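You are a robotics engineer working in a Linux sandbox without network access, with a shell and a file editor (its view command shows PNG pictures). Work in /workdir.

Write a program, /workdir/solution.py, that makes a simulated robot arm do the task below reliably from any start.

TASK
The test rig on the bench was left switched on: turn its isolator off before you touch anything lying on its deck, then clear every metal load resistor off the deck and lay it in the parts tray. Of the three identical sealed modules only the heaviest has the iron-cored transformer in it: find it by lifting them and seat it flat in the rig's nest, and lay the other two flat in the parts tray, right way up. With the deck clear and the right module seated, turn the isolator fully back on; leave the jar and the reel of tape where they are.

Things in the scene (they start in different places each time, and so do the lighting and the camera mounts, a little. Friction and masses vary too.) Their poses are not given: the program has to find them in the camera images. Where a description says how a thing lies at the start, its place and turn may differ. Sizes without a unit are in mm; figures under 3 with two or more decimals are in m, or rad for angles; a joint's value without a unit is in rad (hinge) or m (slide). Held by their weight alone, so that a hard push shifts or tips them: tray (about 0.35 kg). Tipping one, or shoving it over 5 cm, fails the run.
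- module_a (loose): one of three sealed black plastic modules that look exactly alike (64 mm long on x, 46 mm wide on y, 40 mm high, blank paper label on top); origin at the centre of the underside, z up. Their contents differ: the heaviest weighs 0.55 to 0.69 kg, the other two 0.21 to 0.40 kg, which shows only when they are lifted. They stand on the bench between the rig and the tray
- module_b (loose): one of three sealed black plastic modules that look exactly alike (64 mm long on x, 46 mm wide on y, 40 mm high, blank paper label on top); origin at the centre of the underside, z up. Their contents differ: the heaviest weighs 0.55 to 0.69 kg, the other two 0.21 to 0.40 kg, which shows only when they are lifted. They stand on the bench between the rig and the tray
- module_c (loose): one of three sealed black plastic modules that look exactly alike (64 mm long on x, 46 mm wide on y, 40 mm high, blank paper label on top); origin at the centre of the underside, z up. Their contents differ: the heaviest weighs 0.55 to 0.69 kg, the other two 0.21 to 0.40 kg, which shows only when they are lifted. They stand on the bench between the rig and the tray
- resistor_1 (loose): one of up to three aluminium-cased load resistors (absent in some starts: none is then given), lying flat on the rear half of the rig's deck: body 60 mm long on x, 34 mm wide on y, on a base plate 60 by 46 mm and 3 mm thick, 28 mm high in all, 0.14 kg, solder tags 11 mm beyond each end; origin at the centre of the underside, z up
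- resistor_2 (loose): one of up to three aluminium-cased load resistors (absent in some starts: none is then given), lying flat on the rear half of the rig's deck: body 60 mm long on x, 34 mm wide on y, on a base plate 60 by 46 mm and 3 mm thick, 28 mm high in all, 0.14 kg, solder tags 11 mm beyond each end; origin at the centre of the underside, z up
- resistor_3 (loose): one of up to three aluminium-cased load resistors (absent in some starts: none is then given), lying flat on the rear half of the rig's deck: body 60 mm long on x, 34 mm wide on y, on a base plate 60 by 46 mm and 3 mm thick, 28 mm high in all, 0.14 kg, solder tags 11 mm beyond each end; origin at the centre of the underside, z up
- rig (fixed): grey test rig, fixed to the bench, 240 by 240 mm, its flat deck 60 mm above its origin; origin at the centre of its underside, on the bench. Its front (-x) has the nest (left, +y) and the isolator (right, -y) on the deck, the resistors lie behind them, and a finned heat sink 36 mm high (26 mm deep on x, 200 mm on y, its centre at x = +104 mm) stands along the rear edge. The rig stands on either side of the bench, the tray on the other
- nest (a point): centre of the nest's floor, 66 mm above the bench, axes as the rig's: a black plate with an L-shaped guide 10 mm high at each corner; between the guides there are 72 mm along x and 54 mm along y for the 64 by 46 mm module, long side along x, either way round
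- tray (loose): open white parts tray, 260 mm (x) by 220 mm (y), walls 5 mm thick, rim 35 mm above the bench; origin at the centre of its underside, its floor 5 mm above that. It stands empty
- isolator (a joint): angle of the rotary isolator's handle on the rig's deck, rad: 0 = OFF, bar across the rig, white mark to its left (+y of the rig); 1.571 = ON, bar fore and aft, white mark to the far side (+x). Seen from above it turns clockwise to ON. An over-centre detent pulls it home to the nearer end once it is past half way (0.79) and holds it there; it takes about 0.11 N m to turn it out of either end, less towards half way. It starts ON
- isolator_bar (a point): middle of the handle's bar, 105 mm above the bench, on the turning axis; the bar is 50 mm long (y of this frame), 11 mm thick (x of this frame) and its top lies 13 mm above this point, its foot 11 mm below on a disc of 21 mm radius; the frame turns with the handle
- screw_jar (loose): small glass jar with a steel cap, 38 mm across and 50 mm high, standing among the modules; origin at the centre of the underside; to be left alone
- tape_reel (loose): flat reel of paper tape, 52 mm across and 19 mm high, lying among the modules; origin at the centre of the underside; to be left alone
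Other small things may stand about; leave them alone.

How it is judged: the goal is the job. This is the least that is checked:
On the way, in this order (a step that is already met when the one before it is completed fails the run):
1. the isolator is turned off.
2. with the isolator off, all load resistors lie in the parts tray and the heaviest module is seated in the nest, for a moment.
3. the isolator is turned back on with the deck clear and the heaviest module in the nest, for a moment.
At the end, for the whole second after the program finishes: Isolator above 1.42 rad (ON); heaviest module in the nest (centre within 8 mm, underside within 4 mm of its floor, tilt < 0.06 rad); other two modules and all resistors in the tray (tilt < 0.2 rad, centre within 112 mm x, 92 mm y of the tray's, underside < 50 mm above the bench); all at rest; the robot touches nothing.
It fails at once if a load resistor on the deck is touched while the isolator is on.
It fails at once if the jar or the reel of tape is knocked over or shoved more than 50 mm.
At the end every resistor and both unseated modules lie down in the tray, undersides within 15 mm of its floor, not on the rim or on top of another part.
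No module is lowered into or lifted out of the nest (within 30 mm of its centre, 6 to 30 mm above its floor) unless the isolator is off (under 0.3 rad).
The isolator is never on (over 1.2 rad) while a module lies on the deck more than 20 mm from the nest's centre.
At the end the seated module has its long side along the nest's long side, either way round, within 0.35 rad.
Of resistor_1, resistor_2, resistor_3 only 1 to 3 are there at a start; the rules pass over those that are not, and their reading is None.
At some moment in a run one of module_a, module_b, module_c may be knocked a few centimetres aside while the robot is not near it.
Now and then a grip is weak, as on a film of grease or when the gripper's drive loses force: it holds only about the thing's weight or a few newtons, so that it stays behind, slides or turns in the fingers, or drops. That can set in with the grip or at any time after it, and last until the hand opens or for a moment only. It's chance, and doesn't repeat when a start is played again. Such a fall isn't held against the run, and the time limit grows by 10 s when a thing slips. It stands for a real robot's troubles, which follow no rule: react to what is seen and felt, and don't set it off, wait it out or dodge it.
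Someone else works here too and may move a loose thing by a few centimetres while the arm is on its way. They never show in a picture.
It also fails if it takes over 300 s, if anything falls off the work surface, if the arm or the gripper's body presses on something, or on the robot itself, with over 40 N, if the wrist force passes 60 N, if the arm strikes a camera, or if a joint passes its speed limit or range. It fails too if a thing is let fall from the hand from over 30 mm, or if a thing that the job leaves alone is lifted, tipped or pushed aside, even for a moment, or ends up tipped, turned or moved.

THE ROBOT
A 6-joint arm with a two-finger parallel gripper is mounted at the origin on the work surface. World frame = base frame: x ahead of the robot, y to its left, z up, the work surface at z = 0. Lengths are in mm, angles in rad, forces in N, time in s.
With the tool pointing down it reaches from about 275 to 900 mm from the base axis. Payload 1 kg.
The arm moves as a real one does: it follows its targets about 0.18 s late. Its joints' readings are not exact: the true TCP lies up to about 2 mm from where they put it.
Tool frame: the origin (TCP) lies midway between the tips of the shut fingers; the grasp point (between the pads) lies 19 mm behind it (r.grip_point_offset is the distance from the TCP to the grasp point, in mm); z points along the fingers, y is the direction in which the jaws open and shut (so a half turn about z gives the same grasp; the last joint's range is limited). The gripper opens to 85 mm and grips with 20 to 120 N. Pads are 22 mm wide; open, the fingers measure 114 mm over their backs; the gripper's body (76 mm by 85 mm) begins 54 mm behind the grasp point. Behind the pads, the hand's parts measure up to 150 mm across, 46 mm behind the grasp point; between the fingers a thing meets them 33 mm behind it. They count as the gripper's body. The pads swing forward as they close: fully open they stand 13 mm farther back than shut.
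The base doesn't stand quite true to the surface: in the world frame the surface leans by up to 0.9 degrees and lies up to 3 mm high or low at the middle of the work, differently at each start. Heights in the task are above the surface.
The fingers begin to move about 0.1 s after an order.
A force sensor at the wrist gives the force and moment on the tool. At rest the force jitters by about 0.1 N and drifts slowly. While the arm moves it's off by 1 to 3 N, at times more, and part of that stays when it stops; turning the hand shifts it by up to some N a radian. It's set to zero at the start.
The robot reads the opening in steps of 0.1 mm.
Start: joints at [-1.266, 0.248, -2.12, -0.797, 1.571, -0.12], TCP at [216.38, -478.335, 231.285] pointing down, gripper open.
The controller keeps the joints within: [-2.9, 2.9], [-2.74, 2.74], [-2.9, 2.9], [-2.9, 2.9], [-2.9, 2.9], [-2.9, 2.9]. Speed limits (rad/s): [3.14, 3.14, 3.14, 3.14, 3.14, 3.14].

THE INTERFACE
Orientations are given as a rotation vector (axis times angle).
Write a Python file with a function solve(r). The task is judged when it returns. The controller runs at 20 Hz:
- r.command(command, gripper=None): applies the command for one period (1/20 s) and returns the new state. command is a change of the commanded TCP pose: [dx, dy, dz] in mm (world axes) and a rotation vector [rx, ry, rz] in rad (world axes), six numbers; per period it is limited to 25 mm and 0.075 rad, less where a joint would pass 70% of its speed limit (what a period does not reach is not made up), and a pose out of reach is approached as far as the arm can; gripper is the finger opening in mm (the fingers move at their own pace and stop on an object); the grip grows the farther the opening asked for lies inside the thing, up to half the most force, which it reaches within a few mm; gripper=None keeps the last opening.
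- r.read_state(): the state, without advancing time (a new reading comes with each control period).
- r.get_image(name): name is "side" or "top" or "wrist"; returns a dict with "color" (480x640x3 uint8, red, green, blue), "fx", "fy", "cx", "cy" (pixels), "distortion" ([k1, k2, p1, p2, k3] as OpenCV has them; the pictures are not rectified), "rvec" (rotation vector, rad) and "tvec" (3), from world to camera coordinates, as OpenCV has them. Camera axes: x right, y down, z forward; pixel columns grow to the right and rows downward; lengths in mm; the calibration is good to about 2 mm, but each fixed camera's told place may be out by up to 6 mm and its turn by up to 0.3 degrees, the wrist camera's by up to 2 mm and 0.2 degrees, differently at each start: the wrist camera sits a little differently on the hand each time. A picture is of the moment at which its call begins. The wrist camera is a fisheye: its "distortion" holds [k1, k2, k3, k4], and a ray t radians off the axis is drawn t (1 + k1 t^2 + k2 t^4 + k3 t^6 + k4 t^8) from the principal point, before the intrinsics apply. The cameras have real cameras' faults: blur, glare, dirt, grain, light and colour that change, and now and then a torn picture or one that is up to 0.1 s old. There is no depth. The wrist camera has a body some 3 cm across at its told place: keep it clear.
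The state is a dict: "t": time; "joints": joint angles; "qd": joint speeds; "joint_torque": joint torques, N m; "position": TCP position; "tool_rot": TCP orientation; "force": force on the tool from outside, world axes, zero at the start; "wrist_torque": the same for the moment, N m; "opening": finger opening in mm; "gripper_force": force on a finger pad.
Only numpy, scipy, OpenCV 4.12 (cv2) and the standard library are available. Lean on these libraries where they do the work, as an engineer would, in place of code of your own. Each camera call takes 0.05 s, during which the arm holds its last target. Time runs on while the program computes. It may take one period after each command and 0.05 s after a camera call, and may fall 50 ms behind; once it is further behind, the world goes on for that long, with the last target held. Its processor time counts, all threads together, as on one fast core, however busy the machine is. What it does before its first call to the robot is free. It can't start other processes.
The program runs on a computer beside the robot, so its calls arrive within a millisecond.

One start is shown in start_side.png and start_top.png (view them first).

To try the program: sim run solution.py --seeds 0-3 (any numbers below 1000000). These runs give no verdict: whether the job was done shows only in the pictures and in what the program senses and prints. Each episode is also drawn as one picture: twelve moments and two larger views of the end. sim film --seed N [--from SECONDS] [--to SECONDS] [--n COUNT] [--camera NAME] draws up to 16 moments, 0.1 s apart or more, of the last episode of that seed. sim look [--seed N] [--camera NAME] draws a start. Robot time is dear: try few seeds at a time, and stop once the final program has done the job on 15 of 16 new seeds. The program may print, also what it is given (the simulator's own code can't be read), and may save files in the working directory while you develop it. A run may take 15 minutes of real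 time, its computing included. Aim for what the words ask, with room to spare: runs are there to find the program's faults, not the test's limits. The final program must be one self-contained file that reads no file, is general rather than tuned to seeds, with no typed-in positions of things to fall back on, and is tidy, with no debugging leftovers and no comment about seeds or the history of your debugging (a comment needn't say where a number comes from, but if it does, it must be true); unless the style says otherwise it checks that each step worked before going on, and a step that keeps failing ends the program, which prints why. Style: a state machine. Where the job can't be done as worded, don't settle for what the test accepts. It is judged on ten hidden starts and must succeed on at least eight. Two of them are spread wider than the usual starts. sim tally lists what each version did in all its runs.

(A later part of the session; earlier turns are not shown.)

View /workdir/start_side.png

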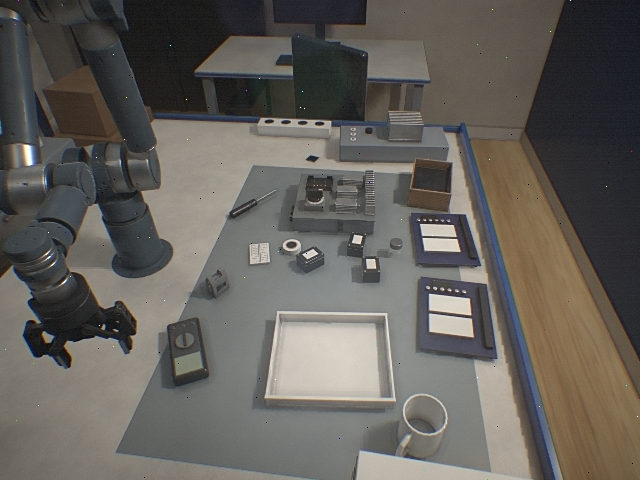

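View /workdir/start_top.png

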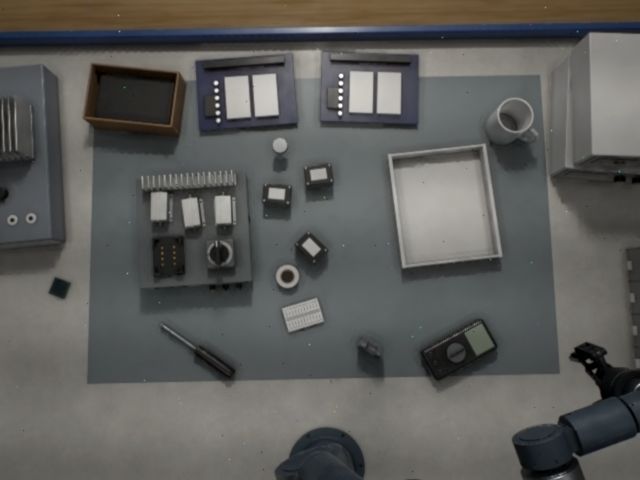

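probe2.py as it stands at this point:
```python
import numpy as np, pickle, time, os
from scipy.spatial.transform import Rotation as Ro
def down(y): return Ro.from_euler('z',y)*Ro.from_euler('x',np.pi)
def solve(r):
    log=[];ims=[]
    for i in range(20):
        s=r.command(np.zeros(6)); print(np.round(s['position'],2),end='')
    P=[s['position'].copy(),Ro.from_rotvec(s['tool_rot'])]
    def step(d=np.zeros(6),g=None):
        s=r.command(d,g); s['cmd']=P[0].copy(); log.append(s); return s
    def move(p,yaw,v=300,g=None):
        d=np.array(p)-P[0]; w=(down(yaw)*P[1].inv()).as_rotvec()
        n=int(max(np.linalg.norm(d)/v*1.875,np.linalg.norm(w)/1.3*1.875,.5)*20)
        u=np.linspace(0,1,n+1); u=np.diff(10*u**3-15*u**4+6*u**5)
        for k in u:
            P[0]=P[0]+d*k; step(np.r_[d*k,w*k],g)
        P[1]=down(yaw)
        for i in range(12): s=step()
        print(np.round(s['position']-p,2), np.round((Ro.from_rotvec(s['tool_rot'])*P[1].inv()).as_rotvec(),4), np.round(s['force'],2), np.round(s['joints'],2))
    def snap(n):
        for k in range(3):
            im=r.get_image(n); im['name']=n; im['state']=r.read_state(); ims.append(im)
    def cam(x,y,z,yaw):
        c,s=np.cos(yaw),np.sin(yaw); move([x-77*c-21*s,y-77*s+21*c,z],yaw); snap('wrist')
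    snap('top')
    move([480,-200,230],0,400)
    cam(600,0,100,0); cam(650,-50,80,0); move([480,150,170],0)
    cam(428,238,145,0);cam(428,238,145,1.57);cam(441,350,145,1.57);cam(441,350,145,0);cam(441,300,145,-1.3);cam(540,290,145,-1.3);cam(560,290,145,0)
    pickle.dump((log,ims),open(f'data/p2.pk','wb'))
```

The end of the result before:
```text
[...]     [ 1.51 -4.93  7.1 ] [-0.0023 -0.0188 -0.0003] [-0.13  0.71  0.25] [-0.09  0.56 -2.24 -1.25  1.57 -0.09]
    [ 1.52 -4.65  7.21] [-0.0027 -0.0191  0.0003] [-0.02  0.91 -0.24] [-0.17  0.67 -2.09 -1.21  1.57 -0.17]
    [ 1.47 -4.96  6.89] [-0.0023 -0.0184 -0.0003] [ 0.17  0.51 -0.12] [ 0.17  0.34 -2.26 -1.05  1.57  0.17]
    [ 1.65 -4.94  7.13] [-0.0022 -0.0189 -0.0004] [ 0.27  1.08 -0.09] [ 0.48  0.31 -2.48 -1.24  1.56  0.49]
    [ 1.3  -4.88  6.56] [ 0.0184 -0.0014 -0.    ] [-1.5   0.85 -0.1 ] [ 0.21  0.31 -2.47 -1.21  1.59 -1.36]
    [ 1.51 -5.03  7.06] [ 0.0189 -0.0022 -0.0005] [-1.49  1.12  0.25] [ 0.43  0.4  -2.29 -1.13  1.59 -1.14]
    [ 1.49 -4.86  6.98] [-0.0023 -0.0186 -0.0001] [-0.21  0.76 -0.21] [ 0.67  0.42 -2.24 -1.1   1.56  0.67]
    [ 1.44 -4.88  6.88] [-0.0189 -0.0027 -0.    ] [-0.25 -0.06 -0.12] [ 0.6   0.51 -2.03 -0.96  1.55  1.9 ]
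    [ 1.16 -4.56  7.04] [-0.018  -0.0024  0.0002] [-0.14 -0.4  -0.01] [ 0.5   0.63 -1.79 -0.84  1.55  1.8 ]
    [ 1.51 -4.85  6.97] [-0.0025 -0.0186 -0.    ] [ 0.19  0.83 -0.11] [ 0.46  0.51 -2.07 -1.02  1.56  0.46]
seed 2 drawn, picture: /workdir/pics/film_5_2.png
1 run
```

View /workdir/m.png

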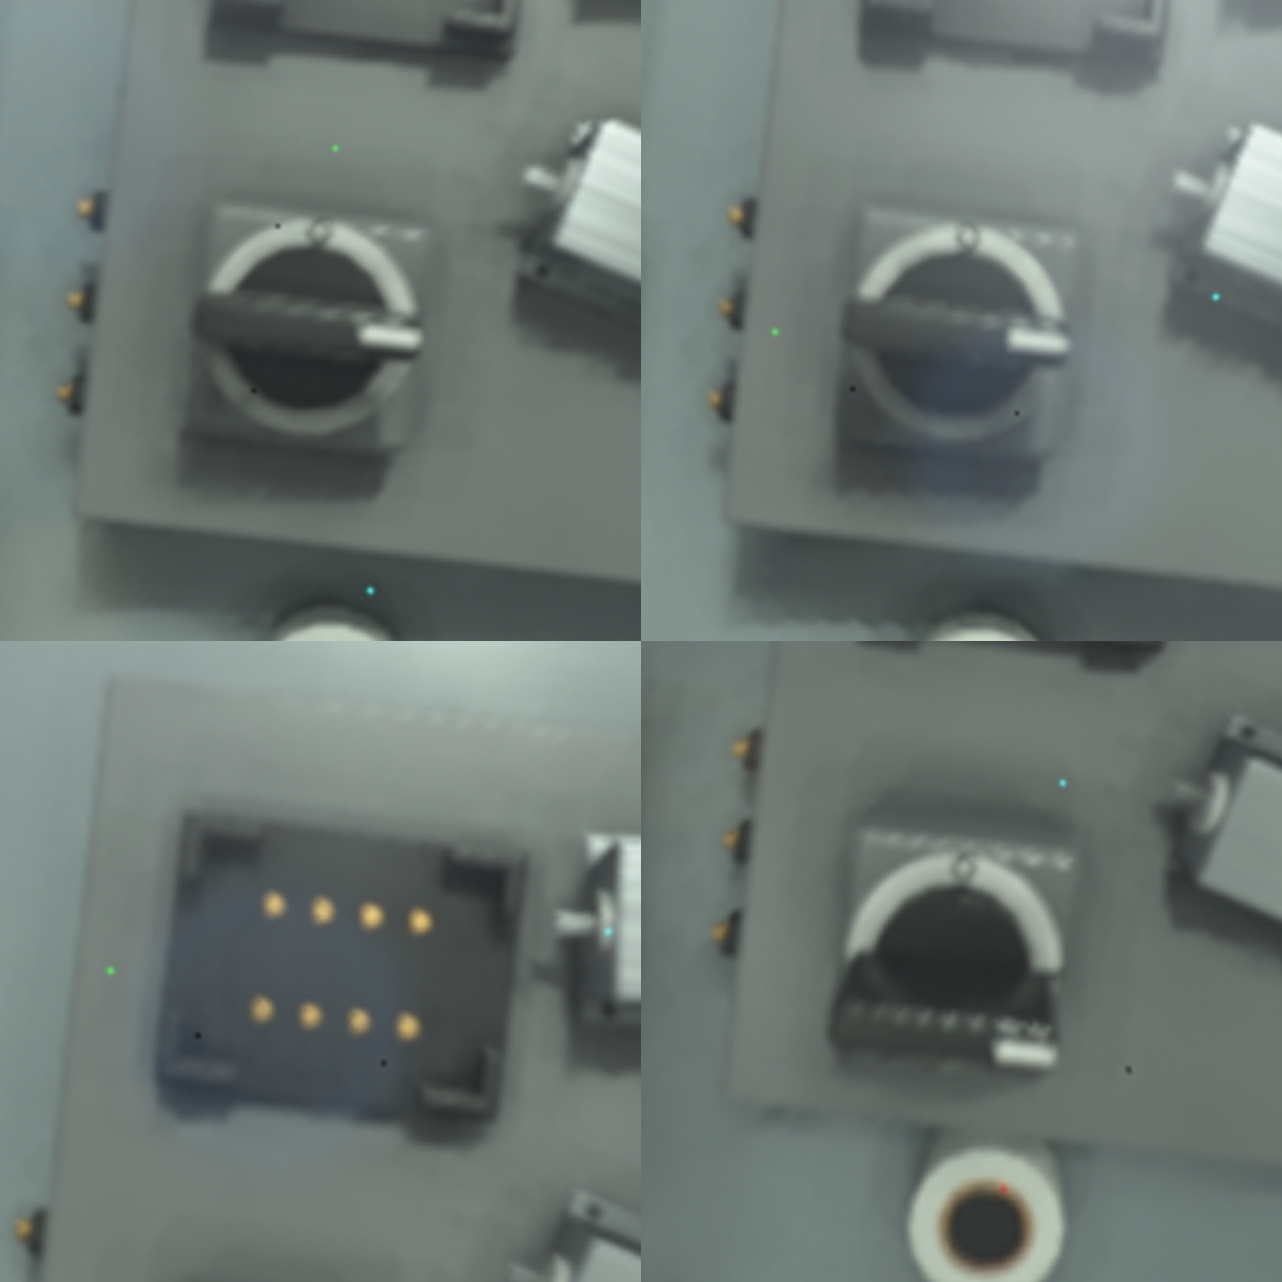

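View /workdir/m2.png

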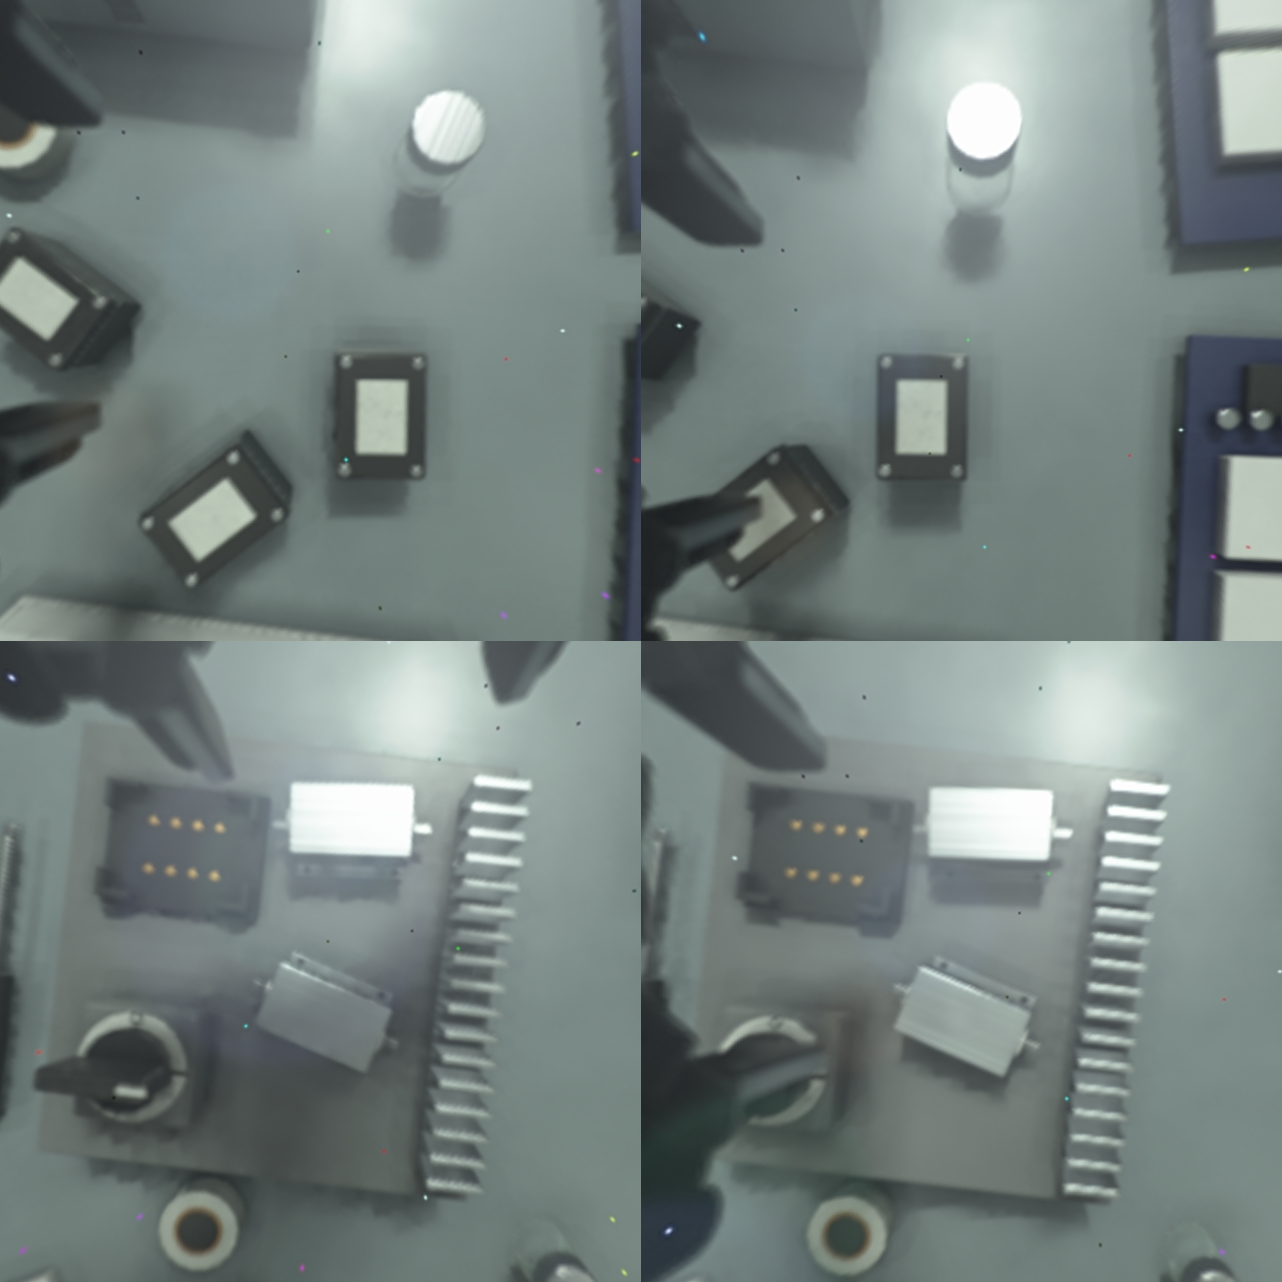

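```bash
cd /workdir; cat > part_vision.py <<'E'
# ---------------------------------------------------------------- poses

def wrap(angle, period=2 * np.pi):
    return (angle + period / 2) % period - period / 2


def turn(rotvec):
    return Rotation.from_rotvec(rotvec).as_matrix()


def rotvec_of(matrix):
    return Rotation.from_matrix(matrix).as_rotvec()


class Pose:
    """A frame: origin p and axes R."""

    def __init__(self, p, R):
        self.p, self.R = np.array(p, float), np.array(R, float)

    @staticmethod
    def flat(x, y, z, yaw=0.0):
        return Pose([x, y, z], turn([0, 0, yaw]))

    @staticmethod
    def down(x, y, z, yaw=0.0):
        """A tool frame that points straight down."""
        return Pose([x, y, z], turn([0, 0, yaw]) @ np.diag([1.0, -1.0, -1.0]))

    @property
    def yaw(self):
        return np.arctan2(self.R[1, 0], self.R[0, 0])

    @property
    def tilt(self):
        return np.arccos(min(1.0, abs(self.R[2, 2])))

    def __matmul__(self, other):
        return Pose(self.apply(other.p), self.R @ other.R)

    def apply(self, points):
        return np.asarray(points, float) @ self.R.T + self.p

    def inverse(self):
        return Pose(-self.R.T @ self.p, self.R.T)

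    def at_height(self, z):
        return Pose([self.p[0], self.p[1], z], self.R)

    def distance(self, other):
        """Horizontal distance between the origins."""
        return np.linalg.norm(self.p[:2] - other.p[:2])


# ---------------------------------------------------------------- edge models
# A model is a table of short horizontal edge pieces, one to a row:
# x, y, z, outward normal nx, ny, half length, polarity.

BRIGHT, DARK, EITHER = -1, 1, 0     # what the inside of an outline is, against its outside


def rectangle(length, width, z, polarity, at=(0, 0), piece=10.0):
    rows = []
    for nx, ny, reach, span in ((1, 0, length, width), (-1, 0, length, width),
                                (0, 1, width, length), (0, -1, width, length)):
        count = max(1, round(span / piece))
        step = 0.9 * span / count
        for s in (np.arange(count) - (count - 1) / 2) * step:
            rows.append([at[0] + nx * reach / 2 - ny * s, at[1] + ny * reach / 2 + nx * s, z,
                         nx, ny, step / 2, polarity])
    return np.array(rows)


def circle(radius, z, polarity, at=(0, 0), count=20):
    angles = np.arange(count) * 2 * np.pi / count
    return np.array([[at[0] + radius * c, at[1] + radius * s, z, c, s, 2 * radius / count, polarity]
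                     for c, s in zip(np.cos(angles), np.sin(angles))])


PINS = np.vstack([circle(2.6, NEST_FLOOR + 0.5, BRIGHT, (NEST_AT[0] + x, NEST_AT[1] + y), 4)
                  for x in (-18, -6, 6, 18) for y in (-13, 13)])
RING = np.vstack([circle(21, RING_Z, DARK, ISOLATOR_AT), circle(26.5, RING_Z, BRIGHT, ISOLATOR_AT)])
RIG_FINE = np.vstack([PINS, RING])
RIG_COARSE = np.vstack([rectangle(*NEST_PLATE, NEST_FLOOR, DARK, NEST_AT), RING,
                        rectangle(240, 240, NEST_FLOOR, EITHER, piece=30)])
TRAY = np.vstack([rectangle(260, 220, 35, BRIGHT, piece=20), rectangle(250, 210, 35, DARK, piece=20)])
LABEL = rectangle(38, 26, 40, BRIGHT, piece=6)
MODULE = np.vstack([LABEL, rectangle(64, 46, 40, DARK, piece=14)])
RESISTOR = rectangle(60, 34, 28, EITHER, piece=8)
JAR = circle(18, 50, EITHER)
REEL = np.vstack([circle(26, 19, BRIGHT), circle(13, 19, DARK, count=12)])


# ---------------------------------------------------------------- vision

class View:
    """A few pictures from one camera at rest, merged into one grey image."""

    def __init__(self, shots, tool=None, visible=None):
        grey = np.median([s["color"] @ np.float32([0.5, 0.4, 0.1]) for s in shots], axis=0).astype(np.float32)
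        smooth = cv2.medianBlur(grey, 3)
        self.grey = np.where(np.abs(grey - smooth) > 25, smooth, grey)      # drops hot and dead pixels
        shot = shots[-1]
        self.focal = np.array([shot["fx"], shot["fy"]])
        self.middle = np.array([shot["cx"], shot["cy"]])
        self.distortion = np.asarray(shot["distortion"])
        self.R = turn(shot["rvec"])
        self.told = -self.R.T @ np.asarray(shot["tvec"])
        self.centre = self.told
        self.tool = tool
        self.visible = np.ones(grey.shape, np.uint8) if visible is None else visible

    def correct(self, offset):
        """Moves the camera from its told place: in tool axes if it is on the hand, else in world axes."""
        self.centre = self.told + (offset if self.tool is None else self.tool.R @ offset)
        return self

    def sample(self, points):
        """Grey values at a 2-D array of world points, and which of them can be seen."""
        ray = (points - self.centre) @ self.R.T
        if self.tool is None:
            scale = 1 / ray[..., 2]         # the top camera is a plain pinhole
        else:
            radius = np.hypot(ray[..., 0], ray[..., 1]) + 1e-9
            angle = np.arctan2(radius, ray[..., 2])
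            scale = angle * np.polyval([*self.distortion[::-1], 1], angle ** 2) / radius
        pixels = (ray[..., :2] * scale[..., None] * self.focal + self.middle).astype(np.float32)
        return (cv2.remap(self.grey, pixels, None, cv2.INTER_CUBIC, borderMode=cv2.BORDER_REPLICATE),
                cv2.remap(self.visible, pixels, None, cv2.INTER_NEAREST) > 0)


def edge_field(views, xs, ys, z):
    """Edge directions on a level plane, averaged over the views: signed (two channels) and unsigned (two)."""
    grid = np.stack([*np.meshgrid(xs, ys), np.full((len(ys), len(xs)), z)], axis=-1)
    total, count = 0.0, 0.0
    for view in views:
        grey, seen = view.sample(grid)
        level = cv2.GaussianBlur(np.log(np.maximum(grey, 0) + 20), (0, 0), 0.8)
        gx, gy = (cv2.Sobel(level, cv2.CV_32F, *d, scale=1 / 8) for d in ((1, 0), (0, 1)))
        power = gx * gx + gy * gy + (FAINT_EDGE * (xs[1] - xs[0])) ** 2
        size = np.sqrt(power)
        total = total + seen[..., None] * np.dstack(
            [gx / size, gy / size, (gx * gx - gy * gy) / power, 2 * gx * gy / power])
        count = count + seen
    return (total / np.maximum(count, 1)[..., None]).astype(np.float32)


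def edge_kernel(pieces, yaw, half, cell):
    """The pieces, turned by yaw, drawn as a template for edge_field."""
    spin = turn([0, 0, yaw])[:2, :2]
    normal = pieces[:, 3:5] @ spin.T
    nx, ny, polarity = normal[:, 0], normal[:, 1], pieces[:, 6]
    unsigned = polarity == EITHER
    value = np.column_stack([nx * polarity, ny * polarity, (nx * nx - ny * ny) * unsigned, 2 * nx * ny * unsigned])
    kernel = np.zeros((2 * half + 1, 2 * half + 1, 4), np.float32)
    for s in np.linspace(-0.8, 0.8, 5):
        points = pieces[:, :2] @ spin.T + s * pieces[:, 5:6] * np.column_stack([-ny, nx])
        column, row = np.round(points / cell).astype(int).T + half
        np.add.at(kernel, (row, column), value / 5)
    return kernel


def search(model, views, centre, reach, yaws, cell=1.5, count=1, allowed=None):
    """The best places of a model standing level within reach (x, y) of centre: [(score, pose)], best first."""
    half = int(np.hypot(model[:, 0], model[:, 1]).max() / cell) + 4
    nx, ny = (np.broadcast_to(reach, 2) / cell).astype(int)
    xs = centre[0] + cell * np.arange(-nx - half, nx + half + 1)
    ys = centre[1] + cell * np.arange(-ny - half, ny + half + 1)
    scores = 0.0
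    for z in np.unique(model[:, 2]):
        field, pieces = edge_field(views, xs, ys, centre[2] + z), model[model[:, 2] == z]
        scores = scores + np.array([cv2.matchTemplate(field, edge_kernel(pieces, yaw, half, cell), cv2.TM_CCORR)
                                    for yaw in yaws])
    best, best_yaw = scores.max(axis=0) / len(model), scores.argmax(axis=0)
    x, y = np.meshgrid(xs[half:-half], ys[half:-half])
    if allowed is not None:
        best[~allowed(np.dstack([x, y]))] = -1
    found = []
    for _ in range(count):
        at = np.unravel_index(best.argmax(), best.shape)
        found.append((float(best[at]), Pose.flat(x[at], y[at], centre[2], yaws[best_yaw[at]])))
        best[np.hypot(x - x[at], y - y[at]) < 38] = -1
    return found


def measure_edges(model, view, pose, reach):
    """For each piece: how far along its normal the edge is seen, and a weight (0 if there is no edge)."""
    step = 0.4
    offsets = np.arange(-reach - 2, reach + 2.01, step)
    normal = np.column_stack([model[:, 3:5], np.zeros(len(model))])
    along = np.cross([0, 0, 1], normal) * model[:, 5:6]
    points = (model[:, None, None, :3] + np.linspace(-0.8, 0.8, 5)[:, None, None] * along[:, None, None]
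              + offsets[:, None] * normal[:, None, None])
    grey, seen = view.sample(pose.apply(points).reshape(len(model), -1, 3))
    profile = grey.reshape(len(model), 5, -1).mean(axis=1)
    slope = gaussian_filter1d(profile, 0.6 / step, axis=1, order=1, mode="nearest") / step
    slope = np.where(model[:, 6:7] == EITHER, np.abs(slope), slope * model[:, 6:7])
    before, middle, after = slope[:, :-2], slope[:, 1:-1], slope[:, 2:]
    inner = offsets[1:-1]
    peaks = (middle > before) & (middle >= after) & (middle > 0) & (np.abs(inner) <= reach)
    pick = np.arange(len(model)), (peaks * middle * np.exp(-(inner / reach) ** 2)).argmax(axis=1)
    bend = np.minimum(before[pick] - 2 * middle[pick] + after[pick], -1e-6)
    offset = inner[pick[1]] + step * np.clip((before[pick] - after[pick]) / (2 * bend), -1, 1)
    contrast = middle[pick] / (profile.mean(axis=1) + 20)
    seen = seen.all(axis=1)
    return offset, peaks[pick] * seen * contrast ** 2 / (contrast ** 2 + (2 * FAINT_EDGE) ** 2), seen


def refine(model, views, pose, free=SLIDE, reach=4.0, calibrate=False):
    """Fits a pose to the edges in the views; returns it and the share of the visible pieces that support it.

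    free lists the axes that may change: 0-2 shifts along, 3-5 turns about the model's own x, y, z.
    With calibrate, the place of the wrist camera on the hand is fitted too, and the views are corrected.
    """
    free = list(free)
    for span in (reach, (reach + 2) / 2, 2.0, 2.0):
        points = pose.apply(model[:, :3])
        normal, up = model[:, 3:5] @ pose.R[:, :2].T, pose.R[:, 2]
        rows, measured = [], []
        for view in views:
            ray = points - view.centre
            gain = normal - up * (np.sum(ray * normal, axis=1) / (ray @ up))[:, None]
            motion = np.hstack([gain @ pose.R, np.cross(points - pose.p, gain) @ pose.R])[:, free]
            camera = -gain @ view.tool.R[:, :2] if calibrate else np.zeros((len(model), 2))
            rows.append(np.hstack([motion, camera, model[:, 6:7]]))     # last column: bright areas bloom
            measured.append(measure_edges(model, view, pose, span))
        jacobian = np.vstack(rows)
        offset, weight, seen = (np.concatenate(column) for column in zip(*measured))
        damping = np.diag([0.02 if axis < 3 else 10.0 for axis in free] + [0.05, 0.05, 1.0])
        change = np.zeros(jacobian.shape[1])
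        for spread in (span, span / 2, 0.7, 0.7):
            trust = weight / (1 + ((offset - jacobian @ change) / spread) ** 2)
            change = np.linalg.solve(jacobian.T * trust @ jacobian + damping, jacobian.T @ (trust * offset))
        twist = np.zeros(6)
        twist[free] = change[:len(free)]
        pose = pose @ Pose(twist[:3], turn(twist[3:]))
        if calibrate:
            for view in views:
                view.centre = view.centre + view.tool.R[:, :2] @ change[-3:-1]
    support = np.sum(weight * (np.abs(offset - jacobian @ change) < 1.0))
    return pose, support / max(seen.sum(), len(model) / 2)


def handle_angle(view, rig):
    """The isolator's angle, from the white mark on its bar, and how well the mark stands out."""
    angles = np.arange(-0.3, 1.9, 0.02)
    radii = np.linspace(12, 16, 5)[:, None]
    points = np.stack([ISOLATOR_AT[0] + radii * np.sin(angles), ISOLATOR_AT[1] + radii * np.cos(angles),
                       np.full((5, len(angles)), BAR_TOP)], axis=-1)
    profile = gaussian_filter1d(view.sample(rig.apply(points))[0].mean(axis=0), 4, mode="nearest")
    return angles[profile.argmax()], profile.max() / (np.median(profile) + 10)


def wrist_mask(gap):
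    """The part of the wrist picture that is clear of the hand; gap: the view between open, empty fingers too."""
    mask = cv2.circle(np.zeros((480, 640), np.uint8), (320, 235), 260, 1, -1)
    mask[264 if gap else 222:] = 0
    if gap:
        mask[260:326, 246:350] = 1
    return mask


E
cat > part_head.py <<'E'
import cv2
import numpy as np
from scipy.ndimage import gaussian_filter1d
from scipy.spatial.transform import Rotation
NEST_AT=(-60,55); ISOLATOR_AT=(-60,-58); NEST_FLOOR=66; RING_Z=91; NEST_PLATE=(86,68); BAR_TOP=118
FAINT_EDGE=0.008
SLIDE=(0,1,5)
E
cat part_head.py part_vision.py > vis.py
cat > t1.py <<'E'
from vis import *
import pickle,time
np.set_printoptions(precision=2,suppress=True,linewidth=150)
log,ims=pickle.load(open('data/p2.pk','rb'))
V=[]
for i in range(0,len(ims),3):
    s=ims[i]['state']; tool=Pose(s['position'],turn(s['tool_rot']))
    V.append(View(ims[i:i+3],tool,wrist_mask(True)) if i else View(ims[:3]))
    if i: print(tool.inverse().apply(V[-1].centre))
W=V[3:]
nest=search(PINS-np.r_[NEST_AT,0,0,0,0,0],[V[6]],(441,350,0),15,np.arange(-.3,.1,.03),1)[0]; print(nest[0],nest[1].p,nest[1].yaw)
P0=PINS-np.r_[NEST_AT,0,0,0,0,0]
n,q=refine(P0,W,nest[1],(0,1,2,5),calibrate=True); print(n.p,n.yaw,q,W[0].tool.R.T@(W[0].centre-W[0].told))
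for v in W:
    a,q=refine(P0,[v],n); print(a.p,round(a.yaw,3),q)
R0=RING-np.r_[ISOLATOR_AT,0,0,0,0,0]
g,q=refine(R0,W[:5],Pose.flat(425,237,n.p[2]),(0,1,2)); print(g.p,q,n.inverse().apply(g.p))
def ort(v,pose,z,half,res):
    a=np.arange(-half,half+res/2,res);U,Vv=np.meshgrid(a,-a)
    g=v.sample(pose.apply(np.dstack([U,Vv,U*0+z])))[0]; g=cv2.cvtColor(np.clip(g*1.3,0,255).astype(np.uint8),8)
    for k in range(-half,half+1,20):
        for j in range(-half,half+1,20): cv2.circle(g,(int((k+half)/res),int((j+half)/res)),1,(0,0,255),-1)
    return g
c=n@Pose.flat(60,-60,0)
cv2.imwrite('m.png',np.vstack([np.hstack([ort(W[2],c,60,160,.5),ort(W[5],c,96,160,.5)]),np.hstack([ort(W[2],n,66,80,.25),ort(W[0],n@Pose.flat(0,-120,0),118,80,.25)])]))
off=W[0].tool.R.T@(W[0].centre-W[0].told)
M=[v.correct(off) for v in V[1:3]]
t=time.time()
for s,p in search(MODULE,M,(600,0,0),130,np.arange(0,np.pi,.1),count=4):
    a,q=refine(MODULE,M,p,(0,1,2,5));print(s,p.p,a.p,a.yaw,q, [np.round(measure_edges(MODULE,M[0],a,2)[0],1)])
print(time.time()-t)
E
python3 t1.py
```

View /workdir/m.png

```text
[  77.2    21.26 -143.52]
[  77.21   21.34 -143.49]
[  77.18   21.26 -143.51]
[  77.2    21.3  -143.54]
[  77.25   21.27 -143.52]
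[  77.2    21.28 -143.53]
[  77.21   21.28 -143.54]
[  77.24   21.25 -143.53]
[  77.2    21.29 -143.54]
0.9464586973190308 [444. 350.   0.] -0.12000000000000016
[445.32 350.62   3.5 ] -0.11516277614032806 0.9866741932015131 [ 1.6  -0.43  0.  ]
[444.82 350.89   3.5 ] -0.113 0.992161281251345
[444.94 350.49   3.5 ] -0.114 0.985873846501659
[445.74 350.61   3.5 ] -0.115 0.9955183248210857
[445.75 350.75   3.5 ] -0.114 0.9958448522337473
[445.45 350.92   3.5 ] -0.116 0.9964649771355125
[445.18 350.17   3.5 ] -0.111 0.9866684060989062
[445.23 350.05   3.5 ] -0.117 0.9863245287996739
[426.69 236.54  -0.1 ] 0.5530907202816602 [  -5.4  -115.47   -3.59]
0.9329930543899536 [631.5 -48.    0. ] [631.76 -47.97  -1.4 ] 1.5578629057551658 0.9683087801541035 [array([-0.3, -0.2, -0.3, -0.4, -0.3, -0.3, -0.2, -0.2, -0.9, -0.9, -1. , -0.8, -1. , -0.9,  0.4,  0.4,  0.3,  0.5,  0.3,  0.5,  0.2,  0. ,  0.5,
        0.2, -0.3, -0.2,  0.7,  0.6,  0.5,  0.9,  0.9,  0.3,  0.1,  0.1,  0. ,  0.4])]
0.8431779146194458 [549. -99.   0.] [ 546.74 -100.35   -2.93] 0.6543267942644735 0.7911501949185616 [array([-0.4, -0.6, -0.5, -0.5, -0. , -0.1, -0.1, -0.1, -0.7, -0.7, -0.7, -0.7, -0.7, -0.7, -0.3, -0.3, -0.3, -0.3, -0.3, -0.2,  2.2,  2. ,  2. ,
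       -0.1, -0.7,  0.3,  0.4,  0.2,  0.2,  0.3,  1.1,  0.3, -0.3, -0.4, -0.4,  0.1])]
0.4373319149017334 [471.   6.   0.] [470.4    5.72  -0.5 ] 2.717408597545182 0.24801647752148395 [array([-0.8, -1.3, -0.9, -0. , -3.2, -1. ,  0.2,  0.6,  0. ,  1.3, -4. , -3.2,  0.4, -0.5, -4. , -3.3, -3.2, -3.2, -1.6, -0.2, -4. , -3.8, -4. ,
       -0.4, -4. , -4. , -3.2, -0.2, -3.2, -3.2, -0.1,  0.2, -4. , -1.1,  0.9, -3.2])]
0.39197322726249695 [664.5  99.    0. ] [665.59 100.66  -5.95] 0.4150673836575255 0.24231590499720682 [array([-1.7,  0.2, -0.6, -3.2,  2.1, -3.2, -3.2, -3.2,  0. , -3.7, -4. , -3.2,  1.3, -3.2,  0.1, -3.2, -1.6,  1.4,  0.1, -3.2,  1.2, -0.3, -1.4,
       -1.1, -0.5,  0.6,  0.7, -1.8,  0.5, -1. ,  0.7, -3.7,  0.1,  0.1, -3.2, -4. ])]
0.6834900379180908
```

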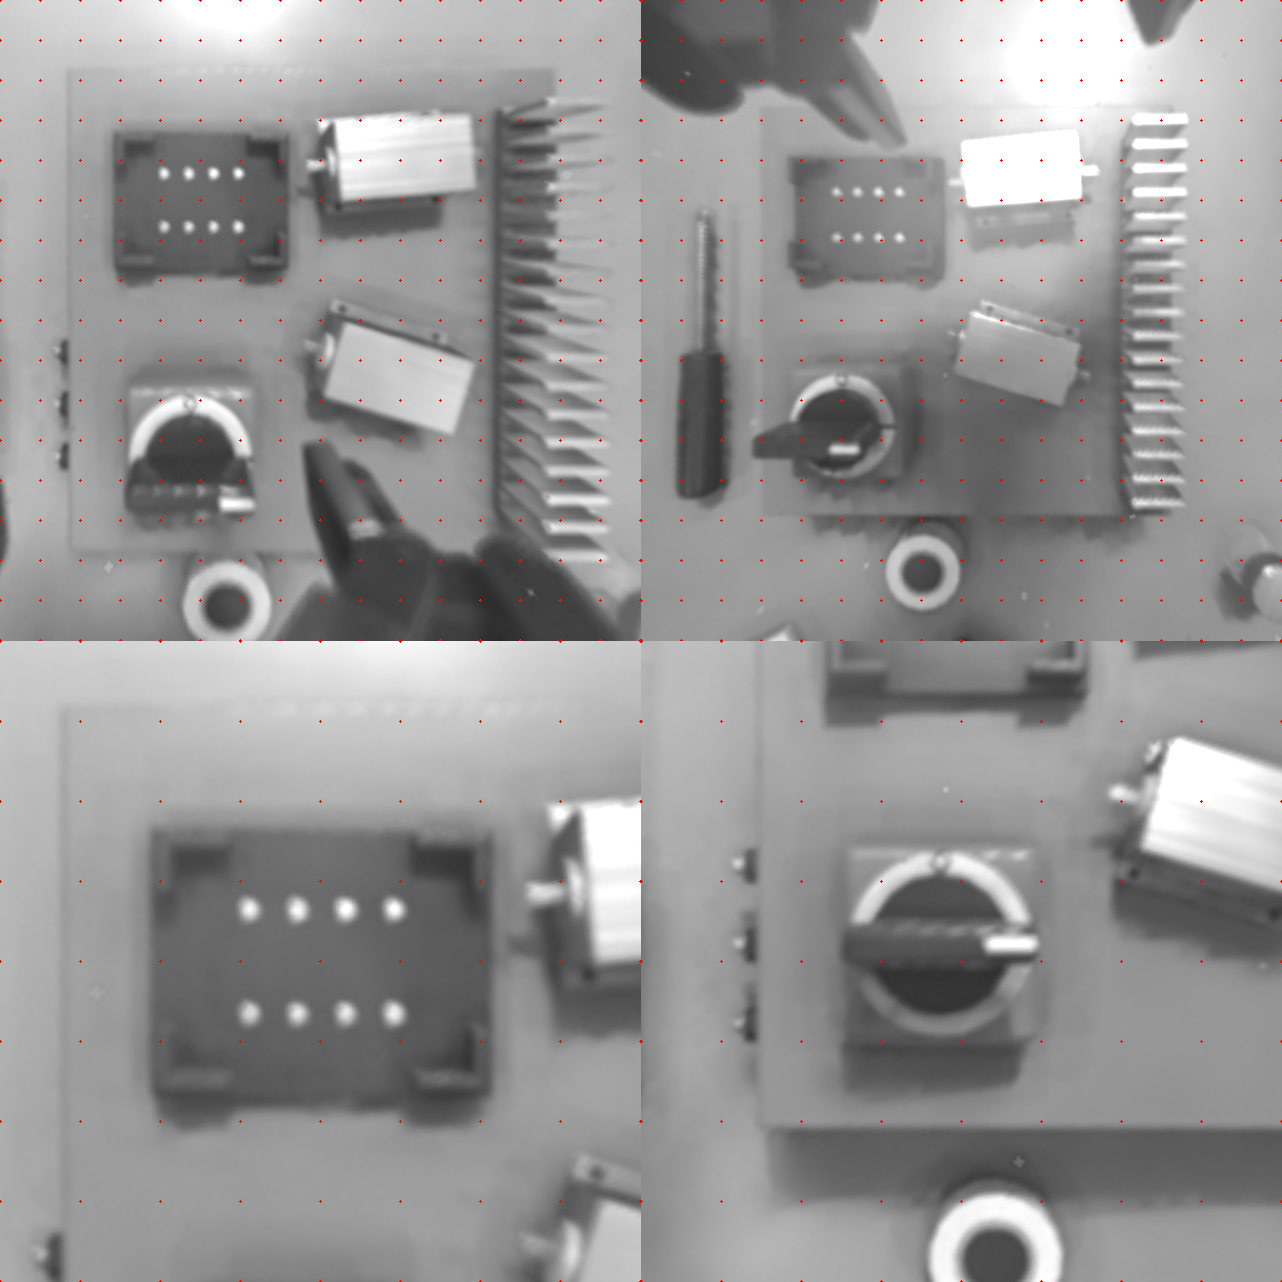

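```bash
cd /workdir; sed -i 's/NEST_AT=(-60,55); ISOLATOR_AT=(-60,-58)/NEST_AT=(-55,55); ISOLATOR_AT=(-60,-60)/; s/RING_Z=91/RING_Z=88/; s/(86,68)/(84,66)/' part_head.py; cat part_head.py part_vision.py > vis.py
cat > t2.py <<'E'
exec(open('t1.py').read().split("def ort")[0])
rig=n@Pose.flat(55,-55,0)
def f(name,m,vs,p=rig,free=(0,1,2),reach=4):
    a,q=refine(m,vs,p,free,reach); print(name,rig.inverse().apply(a.p),round(q,2), np.round(np.median(np.concatenate([measure_edges(m,v,a,2)[0] for v in vs])),2))
f('disc',circle(21,94,DARK,(-60,-60)),W[:5])
f('ring',circle(26.5,88,BRIGHT,(-60,-60)),W[:5])
f('mark',rectangle(13,4,118,BRIGHT,(-42,-60),4),W[:2],)
f('mark',rectangle(13,4,118,BRIGHT,(-42,-60),4),[W[i] for i in (0,1,2,3,5)],)
f('deck',rectangle(240,240,60,EITHER),W)
f('plate',rectangle(84,66,66,DARK,(-55,55)),W)
for s,p in search(RESISTOR,W[2:],rig.apply([40,0,60]),110,np.arange(0,np.pi,.08),count=4):
    print(s); f('res',RESISTOR,W,p,(0,1,2,5))
for v in W[:2]: print(handle_angle(v,rig))
E
python3 t2.py | tail -18
```

```bash
cd /workdir; for s in $(seq 6 29); do sim look --seed $s --camera top; done | tail -1; ls pics | tr '\n' ' '
```

```text
[445.23 350.05   3.5 ] -0.117 0.9863245287996739
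[426.7  236.55   2.75] 0.5427191419376808 [  -5.4  -115.46   -0.75]
disc [-0.42 -0.77 -3.28] 0.62 -0.44
ring [-0.08 -0.39 -2.9 ] 0.7 0.54
mark [-0.59 -0.78 -2.39] 0.99 -0.13
mark [-0.34 -0.94 -0.05] 0.99 -0.04
deck [-1.09 -0.49  1.57] 0.4 0.01
plate [ 0.01 -0.66 -2.22] 0.6 1.2
0.9461312890052795
res [34.53 73.41 60.35] 0.84 0.04
0.888383686542511
res [ 31.85 -24.74  59.41] 0.93 -0.08
0.4686717987060547
res [-58.69 -75.27  59.15] 0.47 0.24
0.4494570195674896
res [-46.38  66.53  60.2 ] 0.28 -0.17
(np.float64(1.6000000000000016), np.float32(2.3443813))
(np.float64(1.6200000000000017), np.float32(1.8401506))
```

```text
picture: /workdir/pics/look_32.png
film_4_0.png film_4_1.png film_4_2.png film_5_2.png look_1.png look_10.png look_11.png look_12.png look_13.png look_14.png look_15.png look_16.png look_17.png look_18.png look_19.png look_2.png look_20.png look_21.png look_22.png look_23.png look_24.png look_25.png look_26.png look_27.png look_28.png look_29.png look_3.png look_30.png look_31.png look_32.png look_4.png look_5.png look_6.png look_7.png look_8.png look_9.png
```

```bash
cd /workdir; sed -i 's/RING_Z=88/RING_Z=86/' part_head.py; sed -i 's/circle(21, RING_Z, DARK/circle(21, RING_Z + 5, DARK/' part_vision.py; cat part_head.py part_vision.py > vis.py
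cat > t3.py <<'E'
from vis import *
import pickle,time
log,ims=pickle.load(open('data/p1_1465.pk','rb'))
T=[]
def draw(img,v,m,p,col):
    P=p.apply(m[:,:3]); r=(P-v.centre)@v.R.T; px=r[:,:2]/r[:,2:]*v.focal+v.middle
    for a in px: cv2.circle(img,(int(round(a[0])),int(round(a[1]))),1,col,-1)
for k in list(range(1,7))+list(range(9,33)):
    img=cv2.imread(f'pics/look_{k}.png'); s=dict(ims[0]); s['color']=img[...,::-1].copy(); v=View([s]); t=time.time()
    out=[]
    rig=search(RIG_COARSE,[v],(570,0,0),(170,450),np.arange(-.8,.8,.04),3,2); out.append([round(a,2) for a,_ in rig]); draw(img,v,RIG_COARSE,rig[0][1],(0,0,255))
    t1=time.time()-t
    tr=search(TRAY,[v],(570,0,0),(170,450),np.arange(-np.pi/2,np.pi/2,.03),3,2); out.append([round(a,2) for a,_ in tr]); draw(img,v,TRAY,tr[0][1],(0,255,0))
    t2=time.time()-t
    lo,hi=sorted([rig[0][1].p[1],tr[0][1].p[1]])
    ok=lambda xy: np.all([np.any(np.abs((xy-p.p[:2])@p.R[:2,:2])>h,axis=-1) for p,h in((rig[0][1],(130,130)),(tr[0][1],(140,120)))],axis=0)
    c=(590,(lo+hi)/2,0); rr=(220,(hi-lo)/2-40)
    for m,n,yaws in((MODULE,3,np.arange(0,np.pi,.1)),(JAR,1,[0]),(REEL,1,[0])):
        f=search(m,[v],c,rr,yaws,2,n+1,ok); out.append([round(a,2) for a,_ in f])
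        for a,p in f[:n]: draw(img,v,m,p,(0,255,255) if n==3 else (255,0,255))
    print(k,out,np.round(rig[0][1].p[:2]),round(rig[0][1].yaw,2),np.round(tr[0][1].p[:2]),round(tr[0][1].yaw,2),round(t1,1),round(t2,1),round(time.time()-t,1))
    T.append(img[110:360,90:570])
cv2.imwrite('m.png',np.vstack([np.hstack(T[i:i+3]) for i in range(0,15,3)]))
cv2.imwrite('m2.png',np.vstack([np.hstack(T[i:i+3]) for i in range(15,30,3)]))
E
OMP_NUM_THREADS=1 python3 t3.py
```

View /workdir/m.png

View /workdir/m2.png

```text
1 [[0.69, 0.45], [0.76, 0.41], [0.9, 0.87, 0.84, 0.55], [0.84, 0.78], [0.99, 0.34]] [519. 291.] -0.16 [ 537. -333.] 0.05 3.5 6.5 8.1
2 [[0.7, 0.42], [0.6, 0.39], [0.91, 0.9, 0.87, 0.58], [0.89, 0.68], [0.99, 0.43]] [ 501. -303.] 0.12 [573. 240.] -0.01 3.3 6.1 7.6
3 [[0.69, 0.4], [0.43, 0.35], [0.89, 0.89, 0.86, 0.67], [0.86, 0.72], [0.99, 0.5]] [507. 285.] -0.16 [ 546. -303.] 1.4 3.2 5.8 7.1
4 [[0.7, 0.45], [0.55, 0.36], [0.92, 0.9, 0.83, 0.68], [0.89, 0.85], [0.99, 0.38]] [ 495. -327.] 0.0 [468. 342.] -0.13 3.5 6.2 7.8
5 [[0.75, 0.42], [0.52, 0.33], [0.94, 0.93, 0.91, 0.62], [0.88, 0.68], [0.99, 0.41]] [531. 273.] -0.16 [ 483. -321.] -0.13 3.3 6.0 7.5
6 [[0.71, 0.39], [0.73, 0.41], [0.88, 0.88, 0.87, 0.61], [0.86, 0.73], [0.99, 0.41]] [ 492. -303.] -0.04 [576. 345.] -0.13 3.0 5.6 6.8
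9 [[0.7, 0.38], [0.73, 0.44], [0.9, 0.88, 0.87, 0.64], [0.91, 0.81], [0.99, 0.49]] [507. 288.] -0.08 [ 507. -309.] -0.07 3.1 6.0 7.4
10 [[0.68, 0.43], [0.57, 0.42], [0.84, 0.84, 0.78, 0.71], [0.95, 0.87], [0.99, 0.37]] [ 489. -306.] -0.12 [453. 396.] 0.05 3.6 6.4 7.9
11 [[0.75, 0.44], [0.5, 0.32], [0.88, 0.83, 0.77, 0.67], [0.89, 0.67], [0.43, 0.42]] [513. 327.] 0.04 [ 495. -297.] -0.07 3.3 5.8 7.2
Traceback (most recent call last):
  File "/workdir/t3.py", line 19, in <module>
    f=search(m,[v],c,rr,yaws,2,n+1,ok); out.append([round(a,2) for a,_ in f])
  File "/workdir/vis.py", line 179, in search
    scores = scores + np.array([cv2.matchTemplate(field, edge_kernel(pieces, yaw, half, cell), cv2.TM_CCORR)
                                ~~~~~~~~~~~~~~~~~^^^^^^^^^^^^^^^^^^^^^^^^^^^^^^^^^^^^^^^^^^^^^^^^^^^^^^^^^^^
cv2.error: OpenCV(4.12.0) /io/opencv/modules/imgproc/src/templmatch.cpp:1179: error: (-215:Assertion failed) _img.size().height <= _templ.size().height && _img.size().width <= _templ.size().width in function 'matchTemplate'
```

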